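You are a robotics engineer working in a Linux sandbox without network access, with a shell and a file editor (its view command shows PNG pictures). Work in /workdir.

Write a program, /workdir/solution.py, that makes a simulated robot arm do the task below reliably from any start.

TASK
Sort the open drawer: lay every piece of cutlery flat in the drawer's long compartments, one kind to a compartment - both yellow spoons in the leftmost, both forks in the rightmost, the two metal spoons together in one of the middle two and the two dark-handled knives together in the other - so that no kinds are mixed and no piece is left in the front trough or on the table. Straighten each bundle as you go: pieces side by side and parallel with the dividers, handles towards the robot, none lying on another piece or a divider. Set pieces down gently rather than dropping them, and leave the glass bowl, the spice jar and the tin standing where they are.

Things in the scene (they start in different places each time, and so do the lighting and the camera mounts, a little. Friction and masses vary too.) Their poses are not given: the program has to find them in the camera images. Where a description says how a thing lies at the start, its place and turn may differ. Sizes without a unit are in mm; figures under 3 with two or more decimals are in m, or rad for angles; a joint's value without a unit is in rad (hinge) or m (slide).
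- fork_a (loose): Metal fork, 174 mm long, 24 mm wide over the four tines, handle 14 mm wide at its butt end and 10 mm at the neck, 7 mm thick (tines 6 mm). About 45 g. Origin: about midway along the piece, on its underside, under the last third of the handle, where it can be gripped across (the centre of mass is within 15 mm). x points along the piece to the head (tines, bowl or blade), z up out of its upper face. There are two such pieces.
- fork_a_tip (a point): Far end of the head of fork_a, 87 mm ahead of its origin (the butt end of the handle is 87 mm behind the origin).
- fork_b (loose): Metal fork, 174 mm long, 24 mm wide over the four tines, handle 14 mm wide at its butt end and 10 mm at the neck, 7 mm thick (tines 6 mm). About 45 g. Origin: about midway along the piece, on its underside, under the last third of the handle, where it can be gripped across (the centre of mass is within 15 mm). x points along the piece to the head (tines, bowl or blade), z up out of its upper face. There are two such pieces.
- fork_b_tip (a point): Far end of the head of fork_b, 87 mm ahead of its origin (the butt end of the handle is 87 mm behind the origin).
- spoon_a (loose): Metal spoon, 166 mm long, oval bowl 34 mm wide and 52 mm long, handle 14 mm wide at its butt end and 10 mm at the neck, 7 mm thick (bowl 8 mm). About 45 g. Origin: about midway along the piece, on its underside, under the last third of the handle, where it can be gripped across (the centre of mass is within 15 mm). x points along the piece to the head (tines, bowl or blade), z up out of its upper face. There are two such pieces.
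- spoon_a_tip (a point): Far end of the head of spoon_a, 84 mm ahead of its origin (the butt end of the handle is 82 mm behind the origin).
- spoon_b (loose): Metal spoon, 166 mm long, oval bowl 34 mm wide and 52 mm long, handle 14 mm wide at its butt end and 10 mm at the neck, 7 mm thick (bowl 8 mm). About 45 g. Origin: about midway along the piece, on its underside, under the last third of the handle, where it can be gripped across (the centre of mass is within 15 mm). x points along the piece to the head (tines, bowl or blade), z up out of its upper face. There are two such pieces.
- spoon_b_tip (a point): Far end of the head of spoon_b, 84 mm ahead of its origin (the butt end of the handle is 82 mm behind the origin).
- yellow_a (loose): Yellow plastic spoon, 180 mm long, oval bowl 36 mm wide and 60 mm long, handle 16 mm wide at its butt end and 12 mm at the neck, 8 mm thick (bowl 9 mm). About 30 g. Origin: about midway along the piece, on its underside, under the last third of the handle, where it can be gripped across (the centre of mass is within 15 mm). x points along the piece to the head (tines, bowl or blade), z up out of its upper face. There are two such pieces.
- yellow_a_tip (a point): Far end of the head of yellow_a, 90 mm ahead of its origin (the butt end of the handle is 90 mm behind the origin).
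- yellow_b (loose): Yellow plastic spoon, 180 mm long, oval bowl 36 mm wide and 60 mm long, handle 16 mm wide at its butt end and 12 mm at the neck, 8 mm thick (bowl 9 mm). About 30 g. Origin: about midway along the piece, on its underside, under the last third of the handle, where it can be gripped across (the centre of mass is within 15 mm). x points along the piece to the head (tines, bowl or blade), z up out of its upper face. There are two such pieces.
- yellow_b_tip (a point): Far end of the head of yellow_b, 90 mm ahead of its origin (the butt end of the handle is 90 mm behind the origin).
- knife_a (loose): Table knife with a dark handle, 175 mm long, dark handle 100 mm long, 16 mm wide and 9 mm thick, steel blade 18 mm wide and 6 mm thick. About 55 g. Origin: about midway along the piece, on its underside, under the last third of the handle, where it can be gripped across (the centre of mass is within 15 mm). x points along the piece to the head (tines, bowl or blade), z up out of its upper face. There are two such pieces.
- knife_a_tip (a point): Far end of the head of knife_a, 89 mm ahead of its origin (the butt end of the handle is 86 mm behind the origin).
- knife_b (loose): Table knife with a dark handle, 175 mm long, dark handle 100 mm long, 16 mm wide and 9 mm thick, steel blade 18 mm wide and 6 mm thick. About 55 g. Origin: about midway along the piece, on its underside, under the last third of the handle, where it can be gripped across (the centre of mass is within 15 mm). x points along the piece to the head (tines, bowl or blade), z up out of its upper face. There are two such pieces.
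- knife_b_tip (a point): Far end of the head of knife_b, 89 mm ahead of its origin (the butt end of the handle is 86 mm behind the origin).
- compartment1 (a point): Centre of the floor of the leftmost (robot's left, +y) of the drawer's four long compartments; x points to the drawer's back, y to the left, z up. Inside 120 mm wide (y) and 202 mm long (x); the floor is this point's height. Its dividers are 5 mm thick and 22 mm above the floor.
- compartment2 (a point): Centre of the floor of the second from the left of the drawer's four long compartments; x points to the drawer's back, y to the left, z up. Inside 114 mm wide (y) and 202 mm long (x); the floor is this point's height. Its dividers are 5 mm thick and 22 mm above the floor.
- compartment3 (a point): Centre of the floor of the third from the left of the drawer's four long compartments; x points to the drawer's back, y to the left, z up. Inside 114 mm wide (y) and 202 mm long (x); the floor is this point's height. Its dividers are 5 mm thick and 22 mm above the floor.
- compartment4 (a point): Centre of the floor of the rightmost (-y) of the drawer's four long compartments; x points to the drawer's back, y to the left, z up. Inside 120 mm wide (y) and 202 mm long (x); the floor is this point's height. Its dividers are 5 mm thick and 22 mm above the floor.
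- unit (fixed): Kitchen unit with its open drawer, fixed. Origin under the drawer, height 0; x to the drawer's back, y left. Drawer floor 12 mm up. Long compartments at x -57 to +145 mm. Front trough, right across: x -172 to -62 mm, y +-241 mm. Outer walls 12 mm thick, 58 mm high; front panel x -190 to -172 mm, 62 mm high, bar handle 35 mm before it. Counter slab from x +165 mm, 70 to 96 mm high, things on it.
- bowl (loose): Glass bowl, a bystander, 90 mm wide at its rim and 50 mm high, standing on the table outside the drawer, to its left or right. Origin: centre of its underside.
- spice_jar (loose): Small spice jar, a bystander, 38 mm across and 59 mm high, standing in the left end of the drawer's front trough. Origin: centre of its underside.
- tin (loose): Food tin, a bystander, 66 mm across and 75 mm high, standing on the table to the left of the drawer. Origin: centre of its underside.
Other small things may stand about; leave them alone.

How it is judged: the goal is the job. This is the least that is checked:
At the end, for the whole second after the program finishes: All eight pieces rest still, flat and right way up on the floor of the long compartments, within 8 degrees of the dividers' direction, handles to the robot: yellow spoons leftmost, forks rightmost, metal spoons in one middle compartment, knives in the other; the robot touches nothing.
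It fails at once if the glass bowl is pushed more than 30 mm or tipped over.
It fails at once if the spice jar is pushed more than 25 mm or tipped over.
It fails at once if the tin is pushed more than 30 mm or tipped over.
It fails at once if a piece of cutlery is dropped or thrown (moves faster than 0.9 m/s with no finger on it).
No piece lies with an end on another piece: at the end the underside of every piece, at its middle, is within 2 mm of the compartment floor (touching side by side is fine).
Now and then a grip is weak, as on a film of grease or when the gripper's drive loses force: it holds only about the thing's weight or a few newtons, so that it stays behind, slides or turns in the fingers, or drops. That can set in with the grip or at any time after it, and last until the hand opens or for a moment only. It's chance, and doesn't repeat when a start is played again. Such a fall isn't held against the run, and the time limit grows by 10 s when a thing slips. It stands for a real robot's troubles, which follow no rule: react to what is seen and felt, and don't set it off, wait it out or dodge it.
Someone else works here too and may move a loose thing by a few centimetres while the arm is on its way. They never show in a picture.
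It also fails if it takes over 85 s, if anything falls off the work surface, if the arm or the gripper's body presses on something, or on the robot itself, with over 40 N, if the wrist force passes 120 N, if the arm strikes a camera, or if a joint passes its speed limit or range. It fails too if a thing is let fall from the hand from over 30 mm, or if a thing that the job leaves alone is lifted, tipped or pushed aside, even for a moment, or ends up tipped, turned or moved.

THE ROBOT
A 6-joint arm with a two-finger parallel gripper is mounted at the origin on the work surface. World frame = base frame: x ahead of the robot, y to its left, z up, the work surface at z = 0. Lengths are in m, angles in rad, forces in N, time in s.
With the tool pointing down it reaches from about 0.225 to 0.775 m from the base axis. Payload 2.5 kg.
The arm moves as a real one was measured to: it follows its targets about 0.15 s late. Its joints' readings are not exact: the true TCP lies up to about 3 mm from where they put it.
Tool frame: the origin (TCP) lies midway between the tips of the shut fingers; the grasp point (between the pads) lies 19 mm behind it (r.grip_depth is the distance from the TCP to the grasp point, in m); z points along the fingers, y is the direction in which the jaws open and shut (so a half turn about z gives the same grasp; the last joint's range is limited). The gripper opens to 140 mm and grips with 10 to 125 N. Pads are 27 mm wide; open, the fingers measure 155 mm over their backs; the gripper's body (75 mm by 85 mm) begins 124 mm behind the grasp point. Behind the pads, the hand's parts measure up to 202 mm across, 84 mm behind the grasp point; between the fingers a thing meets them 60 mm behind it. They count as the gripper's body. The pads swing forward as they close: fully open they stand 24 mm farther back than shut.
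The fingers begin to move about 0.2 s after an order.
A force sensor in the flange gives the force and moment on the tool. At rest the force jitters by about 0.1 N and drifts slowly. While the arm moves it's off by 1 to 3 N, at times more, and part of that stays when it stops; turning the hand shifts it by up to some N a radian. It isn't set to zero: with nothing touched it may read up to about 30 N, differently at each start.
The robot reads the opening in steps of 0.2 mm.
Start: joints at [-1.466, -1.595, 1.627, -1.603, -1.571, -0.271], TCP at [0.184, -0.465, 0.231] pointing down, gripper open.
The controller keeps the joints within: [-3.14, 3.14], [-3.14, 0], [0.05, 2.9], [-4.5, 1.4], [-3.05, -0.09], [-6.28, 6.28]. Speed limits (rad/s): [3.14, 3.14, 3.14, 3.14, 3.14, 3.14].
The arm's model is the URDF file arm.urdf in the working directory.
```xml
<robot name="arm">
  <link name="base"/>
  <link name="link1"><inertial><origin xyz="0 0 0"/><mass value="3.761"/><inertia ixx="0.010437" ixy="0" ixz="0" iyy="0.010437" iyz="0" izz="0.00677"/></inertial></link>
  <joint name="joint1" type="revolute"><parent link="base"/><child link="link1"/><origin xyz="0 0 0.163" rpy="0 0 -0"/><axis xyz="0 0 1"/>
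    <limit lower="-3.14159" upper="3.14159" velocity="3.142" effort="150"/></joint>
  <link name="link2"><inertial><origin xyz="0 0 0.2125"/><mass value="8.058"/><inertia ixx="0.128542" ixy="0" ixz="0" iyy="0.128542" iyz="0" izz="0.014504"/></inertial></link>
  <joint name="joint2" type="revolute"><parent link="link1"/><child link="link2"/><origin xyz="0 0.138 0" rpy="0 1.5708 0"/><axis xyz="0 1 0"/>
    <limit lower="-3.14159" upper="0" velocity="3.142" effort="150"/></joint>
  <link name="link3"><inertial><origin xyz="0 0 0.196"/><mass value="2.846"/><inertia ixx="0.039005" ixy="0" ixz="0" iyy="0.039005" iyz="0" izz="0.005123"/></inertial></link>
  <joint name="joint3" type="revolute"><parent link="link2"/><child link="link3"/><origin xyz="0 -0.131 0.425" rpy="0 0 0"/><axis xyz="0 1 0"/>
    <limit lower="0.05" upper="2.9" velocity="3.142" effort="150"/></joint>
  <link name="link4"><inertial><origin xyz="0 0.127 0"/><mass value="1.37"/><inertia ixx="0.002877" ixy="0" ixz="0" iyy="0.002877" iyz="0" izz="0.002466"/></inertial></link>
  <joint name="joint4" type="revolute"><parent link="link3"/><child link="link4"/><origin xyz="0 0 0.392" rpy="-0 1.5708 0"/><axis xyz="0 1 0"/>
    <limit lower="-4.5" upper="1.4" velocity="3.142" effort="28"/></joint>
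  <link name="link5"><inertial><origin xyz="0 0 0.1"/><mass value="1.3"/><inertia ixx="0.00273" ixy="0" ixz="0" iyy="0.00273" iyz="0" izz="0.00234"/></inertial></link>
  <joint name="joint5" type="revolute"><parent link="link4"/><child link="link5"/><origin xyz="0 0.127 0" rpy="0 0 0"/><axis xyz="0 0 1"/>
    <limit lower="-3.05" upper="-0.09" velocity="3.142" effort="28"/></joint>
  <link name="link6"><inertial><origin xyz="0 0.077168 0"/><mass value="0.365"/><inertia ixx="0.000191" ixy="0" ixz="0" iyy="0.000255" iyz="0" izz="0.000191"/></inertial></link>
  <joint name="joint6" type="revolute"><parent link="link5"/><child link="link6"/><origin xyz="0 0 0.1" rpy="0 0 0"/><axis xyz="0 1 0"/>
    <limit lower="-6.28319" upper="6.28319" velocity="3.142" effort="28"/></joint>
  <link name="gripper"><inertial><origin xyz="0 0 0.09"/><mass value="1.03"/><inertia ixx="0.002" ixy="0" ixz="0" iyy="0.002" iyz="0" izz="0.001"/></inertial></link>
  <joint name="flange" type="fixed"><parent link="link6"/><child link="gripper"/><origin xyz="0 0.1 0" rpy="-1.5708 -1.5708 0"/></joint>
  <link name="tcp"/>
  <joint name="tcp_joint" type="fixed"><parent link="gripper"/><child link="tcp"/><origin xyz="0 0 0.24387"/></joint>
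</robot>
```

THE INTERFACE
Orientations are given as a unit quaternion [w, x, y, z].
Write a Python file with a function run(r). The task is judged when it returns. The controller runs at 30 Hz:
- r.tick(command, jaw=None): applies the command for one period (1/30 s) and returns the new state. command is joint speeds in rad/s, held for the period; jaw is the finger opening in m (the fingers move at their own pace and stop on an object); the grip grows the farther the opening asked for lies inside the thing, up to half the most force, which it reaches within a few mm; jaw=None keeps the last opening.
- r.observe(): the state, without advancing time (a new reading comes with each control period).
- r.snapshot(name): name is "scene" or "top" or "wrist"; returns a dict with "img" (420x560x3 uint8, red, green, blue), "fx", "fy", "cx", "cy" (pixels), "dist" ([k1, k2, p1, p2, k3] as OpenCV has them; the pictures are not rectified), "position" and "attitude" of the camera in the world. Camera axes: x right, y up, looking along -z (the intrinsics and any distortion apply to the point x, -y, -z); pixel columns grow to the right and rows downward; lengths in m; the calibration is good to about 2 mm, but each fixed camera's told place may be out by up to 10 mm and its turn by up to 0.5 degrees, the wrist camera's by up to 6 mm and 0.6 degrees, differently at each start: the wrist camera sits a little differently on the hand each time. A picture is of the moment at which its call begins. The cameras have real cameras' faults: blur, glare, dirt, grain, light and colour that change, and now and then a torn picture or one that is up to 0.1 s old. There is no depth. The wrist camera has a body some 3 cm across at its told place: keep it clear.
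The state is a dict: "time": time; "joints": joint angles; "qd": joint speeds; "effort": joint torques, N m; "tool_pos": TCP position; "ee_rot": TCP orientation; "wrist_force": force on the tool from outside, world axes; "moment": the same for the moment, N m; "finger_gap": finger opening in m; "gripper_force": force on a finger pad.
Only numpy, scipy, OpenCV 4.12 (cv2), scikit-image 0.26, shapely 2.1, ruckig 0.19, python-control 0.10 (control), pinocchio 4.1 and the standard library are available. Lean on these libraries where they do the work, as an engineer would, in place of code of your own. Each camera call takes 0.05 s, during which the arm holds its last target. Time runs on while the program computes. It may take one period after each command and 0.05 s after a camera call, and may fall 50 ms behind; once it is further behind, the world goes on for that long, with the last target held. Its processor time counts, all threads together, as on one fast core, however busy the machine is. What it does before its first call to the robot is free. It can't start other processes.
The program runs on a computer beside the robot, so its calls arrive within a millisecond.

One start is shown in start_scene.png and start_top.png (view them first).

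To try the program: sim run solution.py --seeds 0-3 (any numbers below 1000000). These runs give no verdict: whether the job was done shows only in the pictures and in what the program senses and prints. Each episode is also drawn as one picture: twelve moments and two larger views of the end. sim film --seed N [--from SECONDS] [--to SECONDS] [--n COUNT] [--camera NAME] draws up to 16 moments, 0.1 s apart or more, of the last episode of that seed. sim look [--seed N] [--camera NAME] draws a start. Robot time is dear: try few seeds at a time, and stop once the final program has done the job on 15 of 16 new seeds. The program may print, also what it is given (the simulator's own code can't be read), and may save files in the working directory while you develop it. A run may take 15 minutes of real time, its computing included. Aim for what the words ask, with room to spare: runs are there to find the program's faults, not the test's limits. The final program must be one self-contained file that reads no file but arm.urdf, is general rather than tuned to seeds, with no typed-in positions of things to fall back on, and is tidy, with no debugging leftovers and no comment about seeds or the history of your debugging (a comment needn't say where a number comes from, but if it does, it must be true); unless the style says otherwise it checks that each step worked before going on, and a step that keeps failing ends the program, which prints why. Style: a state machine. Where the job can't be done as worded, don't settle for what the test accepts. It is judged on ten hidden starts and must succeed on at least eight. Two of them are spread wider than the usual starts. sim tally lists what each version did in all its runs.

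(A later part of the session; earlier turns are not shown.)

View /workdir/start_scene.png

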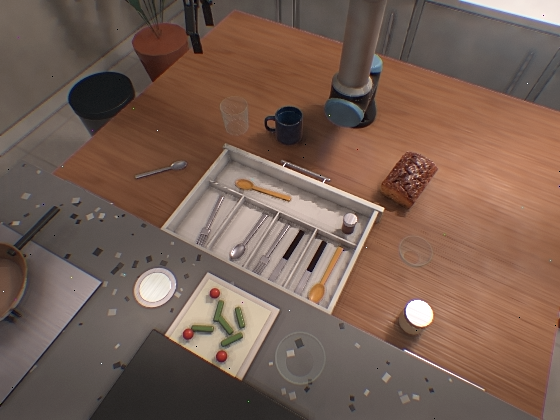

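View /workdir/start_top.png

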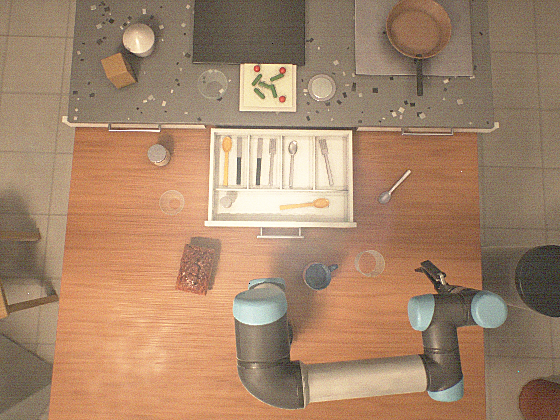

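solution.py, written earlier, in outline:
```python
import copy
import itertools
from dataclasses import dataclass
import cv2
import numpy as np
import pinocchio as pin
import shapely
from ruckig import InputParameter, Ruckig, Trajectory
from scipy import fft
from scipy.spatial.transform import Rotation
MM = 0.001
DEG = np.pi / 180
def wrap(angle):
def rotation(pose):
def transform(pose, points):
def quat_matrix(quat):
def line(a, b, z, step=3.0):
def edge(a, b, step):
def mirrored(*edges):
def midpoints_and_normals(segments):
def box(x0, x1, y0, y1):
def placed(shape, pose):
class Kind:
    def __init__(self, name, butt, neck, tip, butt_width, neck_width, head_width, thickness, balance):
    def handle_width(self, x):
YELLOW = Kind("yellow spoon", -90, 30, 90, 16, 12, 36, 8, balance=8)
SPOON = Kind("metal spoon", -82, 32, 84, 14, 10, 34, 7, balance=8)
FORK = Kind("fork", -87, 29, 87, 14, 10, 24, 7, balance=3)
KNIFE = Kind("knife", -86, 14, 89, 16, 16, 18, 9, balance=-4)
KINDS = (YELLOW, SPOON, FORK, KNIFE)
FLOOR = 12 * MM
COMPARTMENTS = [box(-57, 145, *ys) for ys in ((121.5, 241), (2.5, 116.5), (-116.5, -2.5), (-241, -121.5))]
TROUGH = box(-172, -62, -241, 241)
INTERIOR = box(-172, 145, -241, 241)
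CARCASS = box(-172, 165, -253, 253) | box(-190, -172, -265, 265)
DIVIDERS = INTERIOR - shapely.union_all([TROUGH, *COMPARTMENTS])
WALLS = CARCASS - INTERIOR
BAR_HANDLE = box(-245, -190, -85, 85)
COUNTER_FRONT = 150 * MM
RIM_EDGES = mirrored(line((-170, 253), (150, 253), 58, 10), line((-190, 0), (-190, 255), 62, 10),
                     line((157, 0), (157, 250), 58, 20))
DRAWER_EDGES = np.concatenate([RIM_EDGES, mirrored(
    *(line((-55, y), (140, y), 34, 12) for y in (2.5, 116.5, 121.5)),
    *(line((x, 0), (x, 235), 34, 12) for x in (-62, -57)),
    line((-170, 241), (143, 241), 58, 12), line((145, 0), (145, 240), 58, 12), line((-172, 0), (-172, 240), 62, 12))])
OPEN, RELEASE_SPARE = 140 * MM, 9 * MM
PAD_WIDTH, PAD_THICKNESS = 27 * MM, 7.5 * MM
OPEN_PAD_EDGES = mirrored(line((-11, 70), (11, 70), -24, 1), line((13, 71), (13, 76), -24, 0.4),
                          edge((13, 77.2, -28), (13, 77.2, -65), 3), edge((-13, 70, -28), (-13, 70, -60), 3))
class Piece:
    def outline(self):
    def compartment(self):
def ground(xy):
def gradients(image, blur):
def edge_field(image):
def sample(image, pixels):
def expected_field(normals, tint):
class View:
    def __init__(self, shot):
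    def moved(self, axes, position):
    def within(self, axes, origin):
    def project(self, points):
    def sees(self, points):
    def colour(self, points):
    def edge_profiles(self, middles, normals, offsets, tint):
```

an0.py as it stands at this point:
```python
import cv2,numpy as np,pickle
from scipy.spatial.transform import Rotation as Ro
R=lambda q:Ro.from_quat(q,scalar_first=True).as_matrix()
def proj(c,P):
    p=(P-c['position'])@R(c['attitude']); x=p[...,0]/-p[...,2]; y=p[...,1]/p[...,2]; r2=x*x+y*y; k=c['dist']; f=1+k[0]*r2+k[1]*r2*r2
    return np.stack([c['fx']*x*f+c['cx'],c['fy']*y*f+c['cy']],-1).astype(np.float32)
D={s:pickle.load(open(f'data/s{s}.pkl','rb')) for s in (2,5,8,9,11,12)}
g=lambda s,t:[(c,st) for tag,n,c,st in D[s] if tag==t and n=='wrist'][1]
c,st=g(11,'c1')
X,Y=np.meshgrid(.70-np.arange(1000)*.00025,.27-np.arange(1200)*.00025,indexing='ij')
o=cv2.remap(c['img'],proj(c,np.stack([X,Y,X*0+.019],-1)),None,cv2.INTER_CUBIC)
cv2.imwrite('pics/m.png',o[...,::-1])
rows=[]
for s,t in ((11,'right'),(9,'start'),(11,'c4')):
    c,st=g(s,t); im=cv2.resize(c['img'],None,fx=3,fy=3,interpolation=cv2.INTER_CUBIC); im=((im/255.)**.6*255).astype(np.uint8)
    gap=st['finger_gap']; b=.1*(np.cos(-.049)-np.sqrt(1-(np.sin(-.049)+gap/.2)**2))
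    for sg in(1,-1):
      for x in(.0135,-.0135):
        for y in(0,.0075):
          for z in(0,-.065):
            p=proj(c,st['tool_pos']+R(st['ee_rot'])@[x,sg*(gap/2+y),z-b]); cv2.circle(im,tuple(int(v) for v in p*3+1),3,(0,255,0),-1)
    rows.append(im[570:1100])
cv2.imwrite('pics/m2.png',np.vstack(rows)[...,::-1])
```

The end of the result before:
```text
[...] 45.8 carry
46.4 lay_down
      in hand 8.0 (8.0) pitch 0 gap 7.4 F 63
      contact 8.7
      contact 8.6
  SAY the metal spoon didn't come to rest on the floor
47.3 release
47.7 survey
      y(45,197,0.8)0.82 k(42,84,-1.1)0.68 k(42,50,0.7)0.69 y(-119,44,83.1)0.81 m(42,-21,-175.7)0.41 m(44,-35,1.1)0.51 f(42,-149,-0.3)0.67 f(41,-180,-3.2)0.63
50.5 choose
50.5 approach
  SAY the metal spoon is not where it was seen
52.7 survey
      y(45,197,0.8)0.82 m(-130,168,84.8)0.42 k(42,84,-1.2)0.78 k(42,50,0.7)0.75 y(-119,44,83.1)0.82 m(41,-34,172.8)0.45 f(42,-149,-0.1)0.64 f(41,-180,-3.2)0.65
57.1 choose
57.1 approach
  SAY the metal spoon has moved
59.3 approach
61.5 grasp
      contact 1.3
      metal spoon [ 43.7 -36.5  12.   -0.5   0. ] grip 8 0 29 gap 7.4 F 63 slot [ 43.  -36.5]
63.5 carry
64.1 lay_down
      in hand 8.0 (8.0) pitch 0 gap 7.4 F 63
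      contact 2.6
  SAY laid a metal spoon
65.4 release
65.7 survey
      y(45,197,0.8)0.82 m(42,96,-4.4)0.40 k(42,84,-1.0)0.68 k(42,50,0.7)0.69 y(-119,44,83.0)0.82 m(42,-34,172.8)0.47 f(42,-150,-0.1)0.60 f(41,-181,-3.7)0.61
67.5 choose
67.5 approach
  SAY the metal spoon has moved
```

```bash
cd /workdir; cat > show.py <<'E'
import sys,pickle,cv2,numpy as np
L=pickle.load(open(f'data/run{sys.argv[1]}.pkl','rb')); ims=[]
for t in sys.argv[2:]:
    v=min((v for v in L['views'] if v[1]=='wrist'),key=lambda v:abs(v[3]['time']-float(t))); im=v[2]['img'][...,::-1].copy()
    cv2.putText(im,'%s %.1f'%(v[0],v[3]['time']),(5,410),0,.6,(0,255,0),2); ims.append(im)
while len(ims)>3 and len(ims)%3: ims.append(0*im)
cv2.imwrite('pics/m.png',np.vstack([np.hstack(ims[i:i+3]) for i in range(0,len(ims),3)]))
E
cat > tk.py <<'E'
import sys,pickle,numpy as np
T=np.array(pickle.load(open(f'data/run{sys.argv[1]}.pkl','rb'))['ticks']); T=T[(T[:,0]>float(sys.argv[2]))&(T[:,0]<float(sys.argv[3]))]
for t in T[::int(sys.argv[4])]: print('%.2f z %.1f tgt %.1f F %.0f %.0f %.1f gap %.1f gF %.1f'%(t[0],t[3]*1e3,t[6]*1e3,*(t[7:10]-T[0,7:10]),t[10]*1e3,t[11]))
E
python3 show.py 1 2 3.4 7 25.4 46.5 52.5; python3 tk.py 1 4.6 6 2; echo; python3 tk.py 1 7.8 8.8 2; echo; python3 tk.py 1 34.7 35.6 2; echo; python3 tk.py 1 46.9 47.9 2
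```

View /workdir/pics/m.png

```text
4.62 z 26.0 tgt 24.0 F 0 0 0.0 gap 28.9 gF 0.0
4.68 z 24.7 tgt 23.2 F 0 0 -0.1 gap 28.9 gF 0.0
4.75 z 24.0 tgt 21.5 F 0 1 0.7 gap 28.9 gF 0.0
4.82 z 22.9 tgt 19.8 F 0 1 0.2 gap 28.9 gF 0.0
4.88 z 21.4 tgt 18.2 F -0 -0 0.2 gap 28.9 gF 0.0
4.95 z 19.9 tgt 16.5 F -0 -0 0.1 gap 28.9 gF 0.0
5.02 z 18.2 tgt 14.8 F -0 -0 0.7 gap 28.9 gF 0.0
5.08 z 16.6 tgt 13.2 F -1 1 0.3 gap 28.9 gF 0.0
5.15 z 14.9 tgt 11.5 F 0 0 0.9 gap 28.9 gF 0.0
5.22 z 13.3 tgt 9.8 F -10 1 20.0 gap 28.9 gF 8.5
5.28 z 13.4 tgt 14.5 F -13 1 25.3 gap 28.9 gF 12.6
5.35 z 13.7 tgt 14.5 F -0 0 0.0 gap 28.9 gF 0.0
5.42 z 14.1 tgt 14.5 F 0 0 0.1 gap 28.9 gF 0.0
5.48 z 14.3 tgt 14.5 F -0 1 0.0 gap 23.1 gF 0.0
5.55 z 14.6 tgt 14.5 F -1 0 6.0 gap 7.8 gF 55.4
5.62 z 14.8 tgt 14.5 F 0 0 2.3 gap 7.4 gF 63.3
5.68 z 14.8 tgt 15.4 F 0 0 1.9 gap 7.4 gF 63.2
5.75 z 15.0 tgt 21.3 F 0 1 -1.4 gap 7.4 gF 63.0
5.82 z 17.4 tgt 32.6 F -0 0 -3.0 gap 7.4 gF 63.0
5.88 z 23.9 tgt 44.9 F -0 0 -2.7 gap 7.4 gF 63.0
5.95 z 33.6 tgt 52.9 F -1 0 -2.0 gap 7.4 gF 63.0

7.83 z 21.7 tgt 20.2 F 0 0 0.0 gap 7.4 gF 63.0
7.90 z 21.0 tgt 18.5 F 0 -0 0.2 gap 7.4 gF 63.0
7.97 z 19.8 tgt 16.8 F 1 -0 0.4 gap 7.4 gF 63.0
8.03 z 18.4 tgt 15.2 F 0 -0 0.2 gap 7.4 gF 63.0
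8.10 z 16.8 tgt 13.5 F 0 -0 0.5 gap 7.4 gF 63.0
8.17 z 15.2 tgt 11.8 F 1 -0 0.0 gap 7.4 gF 63.0
8.23 z 14.5 tgt 14.9 F -4 2 24.0 gap 7.4 gF 65.3
8.30 z 14.7 tgt 14.9 F 1 -0 8.4 gap 7.4 gF 63.8
8.37 z 14.8 tgt 14.9 F 0 -0 3.1 gap 7.4 gF 63.3
8.43 z 14.8 tgt 14.9 F 0 0 0.7 gap 7.4 gF 63.1
8.50 z 14.8 tgt 14.9 F 1 0 0.5 gap 19.0 gF 0.0
8.57 z 14.9 tgt 14.9 F -0 -0 0.3 gap 19.9 gF 0.0
8.63 z 14.9 tgt 16.4 F -0 0 0.6 gap 19.9 gF 0.0
8.70 z 15.5 tgt 26.1 F 0 -0 -0.9 gap 19.9 gF 0.0
8.77 z 19.7 tgt 45.7 F 1 -0 -2.4 gap 19.9 gF 0.0

34.73 z 13.1 tgt 14.1 F 0 0 0.0 gap 30.7 gF 10.6
34.80 z 13.3 tgt 14.1 F 12 -1 -21.1 gap 30.7 gF 0.0
34.87 z 13.7 tgt 14.1 F 12 -1 -21.6 gap 30.7 gF 0.0
34.93 z 13.9 tgt 14.1 F 12 -1 -21.1 gap 16.8 gF 0.0
35.00 z 14.3 tgt 14.1 F 12 -1 -18.1 gap 9.6 gF 62.2
35.07 z 14.3 tgt 14.9 F 13 -1 -18.3 gap 9.6 gF 62.2
35.13 z 14.6 tgt 20.8 F 12 -1 -22.2 gap 9.6 gF 61.9
35.20 z 17.0 tgt 33.3 F 12 -1 -23.7 gap 12.8 gF 20.7
35.27 z 24.0 tgt 50.9 F 11 -1 -24.3 gap 13.9 gF 1.8
35.33 z 36.2 tgt 68.9 F 12 -1 -23.3 gap 10.8 gF 0.0
35.40 z 51.6 tgt 82.2 F 12 1 -21.8 gap 0.2 gF 0.0
35.47 z 66.9 tgt 88.8 F 12 0 -19.4 gap 0.0 gF 0.0
35.53 z 78.5 tgt 90.0 F 13 -1 -20.0 gap 0.0 gF 0.0

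46.93 z 37.0 tgt 21.7 F 0 0 0.0 gap 0.0 gF 0.0
47.00 z 29.1 tgt 21.0 F 1 -0 -1.0 gap 0.0 gF 0.0
47.07 z 24.3 tgt 21.0 F 0 -0 -1.4 gap 0.0 gF 0.0
47.13 z 22.3 tgt 21.0 F 1 -1 -0.9 gap 0.0 gF 0.0
47.20 z 21.4 tgt 19.3 F 0 -1 -0.3 gap 0.0 gF 0.0
47.27 z 20.7 tgt 17.7 F -1 -1 8.8 gap 0.0 gF 3.9
47.33 z 20.5 tgt 20.9 F -4 -0 27.0 gap 0.0 gF 13.5
47.40 z 20.7 tgt 20.9 F 1 -1 8.5 gap 0.0 gF 4.5
47.47 z 20.8 tgt 20.9 F 1 -1 2.2 gap 0.0 gF 1.3
47.53 z 20.9 tgt 20.9 F 1 -1 0.8 gap 0.0 gF 0.5
47.60 z 21.0 tgt 20.9 F 1 -1 -0.2 gap 14.1 gF 0.0
47.67 z 20.9 tgt 20.9 F 1 -1 -0.3 gap 19.7 gF 0.0
47.73 z 20.9 tgt 21.1 F 1 -1 -0.6 gap 19.9 gF 0.0
47.80 z 21.0 tgt 25.9 F 1 -1 -0.9 gap 19.9 gF 0.0
47.87 z 22.9 tgt 40.9 F 1 -1 -2.1 gap 19.9 gF 0.0
```

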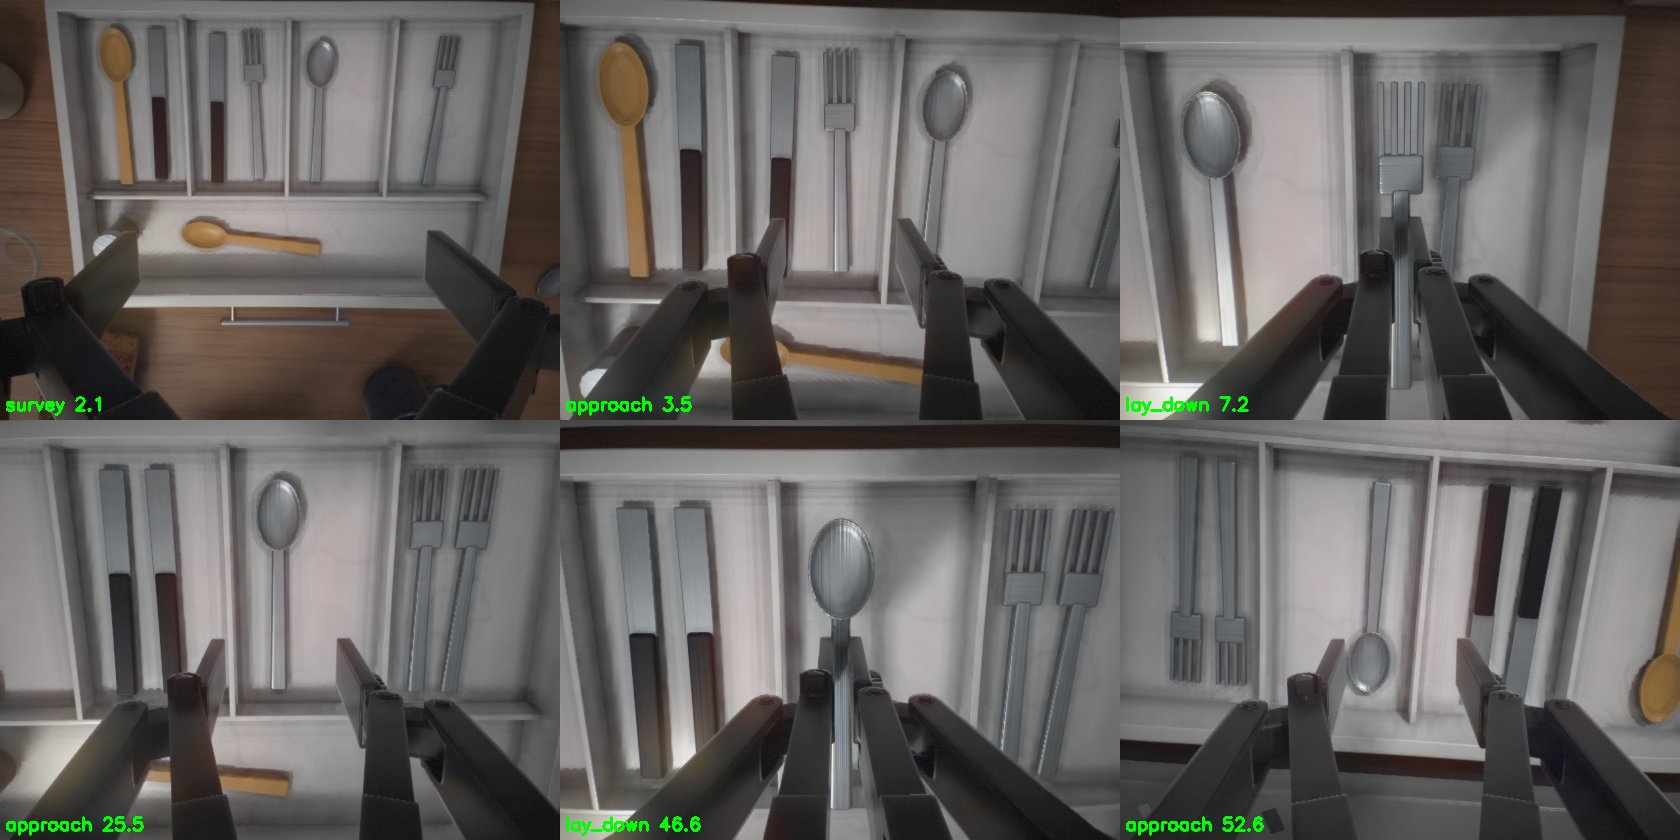

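```bash
cd /workdir; cat > lib.py <<'E'
from solution import *
import solution as S, pickle, time
np.set_printoptions(precision=2,suppress=True,linewidth=200)
U=np.array([MM,MM,MM,DEG,DEG])
def load(s):
    L=pickle.load(open(f'data/run{s}.pkl','rb')); v=L['views'][0]; return L,WristCamera(v[2],v[3])
def at(L,cam,t):
    v=min((v for v in L['views'] if v[1]=='wrist'),key=lambda v:abs(v[3]['time']-t)); return mk(cam,v)
def mk(cam,v):
    w=cam.view(v[2],v[3]); d=v[4]
    if v[0]=='survey': d,_=fit_shape([w],DRAWER_EDGES,d,LEVEL_SPREAD,[steps(.03,.002)]*2+[[0],steps(1.5*DEG,.5*DEG),[0]])
    return w.within(rotation(d),d[:3])
def fmt(ps): return ' '.join('%s(%.0f,%.0f,%.1f)%.2f'%(p.kind.name[0],*p.pose[:2]/MM,p.pose[3]/DEG,p.score) for p in ps)
def draw(im,v,e,col,k=2):
    for p in v.project(e.mean(1)): cv2.circle(im,tuple(int(x) for x in np.round((p*k+(k-1)/2)*8)),6,col,-1,shift=3)
E
cat > an5.py <<'E'
from lib import *
L,cam=load(1); v=at(L,cam,31.3)
S.GOOD_SCORE=0
plan = Matcher.plan_view(v, (0,0,.019), PIECE_CELL)
im=cv2.resize(v.image,None,fx=2,fy=2)
for x,y,a in PIECE_MATCHERS[SPOON].peaks(*plan,8):
    p=fit_piece([v],SPOON,(x,y,FLOOR,a,0)); print(np.array([x/MM,y/MM,a/DEG]),fmt([p]),tine_contrast(v,p.pose),colours_fit(v,p))
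    if p.score>.4: draw(im,v,transform(p.pose,p.kind.edges),(0,255,0))
p=fit_piece([v],SPOON,(.043,-.036,FLOOR,0,0)); print(fmt([p]),tine_contrast(v,p.pose))
l=np.log(cv2.GaussianBlur(v.image.astype(np.float32),(0,0),1.0)+15); c=l[...,2]-l[...,0]; c-=np.median(c[20:250,100:480]); c=np.clip(100+c*800,0,255).astype(np.uint8)
cv2.imwrite('pics/m.png',np.vstack([im[:550,:,::-1],cv2.resize(np.dstack([c]*3),None,fx=2,fy=2)[:550]]))
E
python3 an5.py
```

View /workdir/pics/m.png

```text
[42.5 95.  -6. ] m(41,96,-4.5)0.40 0.0 True
[-235.    -2.5  -90. ] m(-237,-3,-91.3)0.43 0.0903835913261131 True
[  37.5 -147.5    0. ] m(37,-149,0.8)0.43 1.0 True
[ 42.5 -32.5 174. ] m(42,-34,172.8)0.47 0.0 True
[15.  97.5 -6. ] m(15,98,-4.7)0.34 0.0 True
[  40. -180.   -3.] m(38,-181,-3.9)0.39 1.0 True
[  82.5  -20.  -174. ] m(83,-19,-174.1)0.42 0.0 True
[  82.5  220.  -180. ] m(82,220,-179.9)0.39 0.0 True
m(43,-35,1.6)0.48 0.0
```

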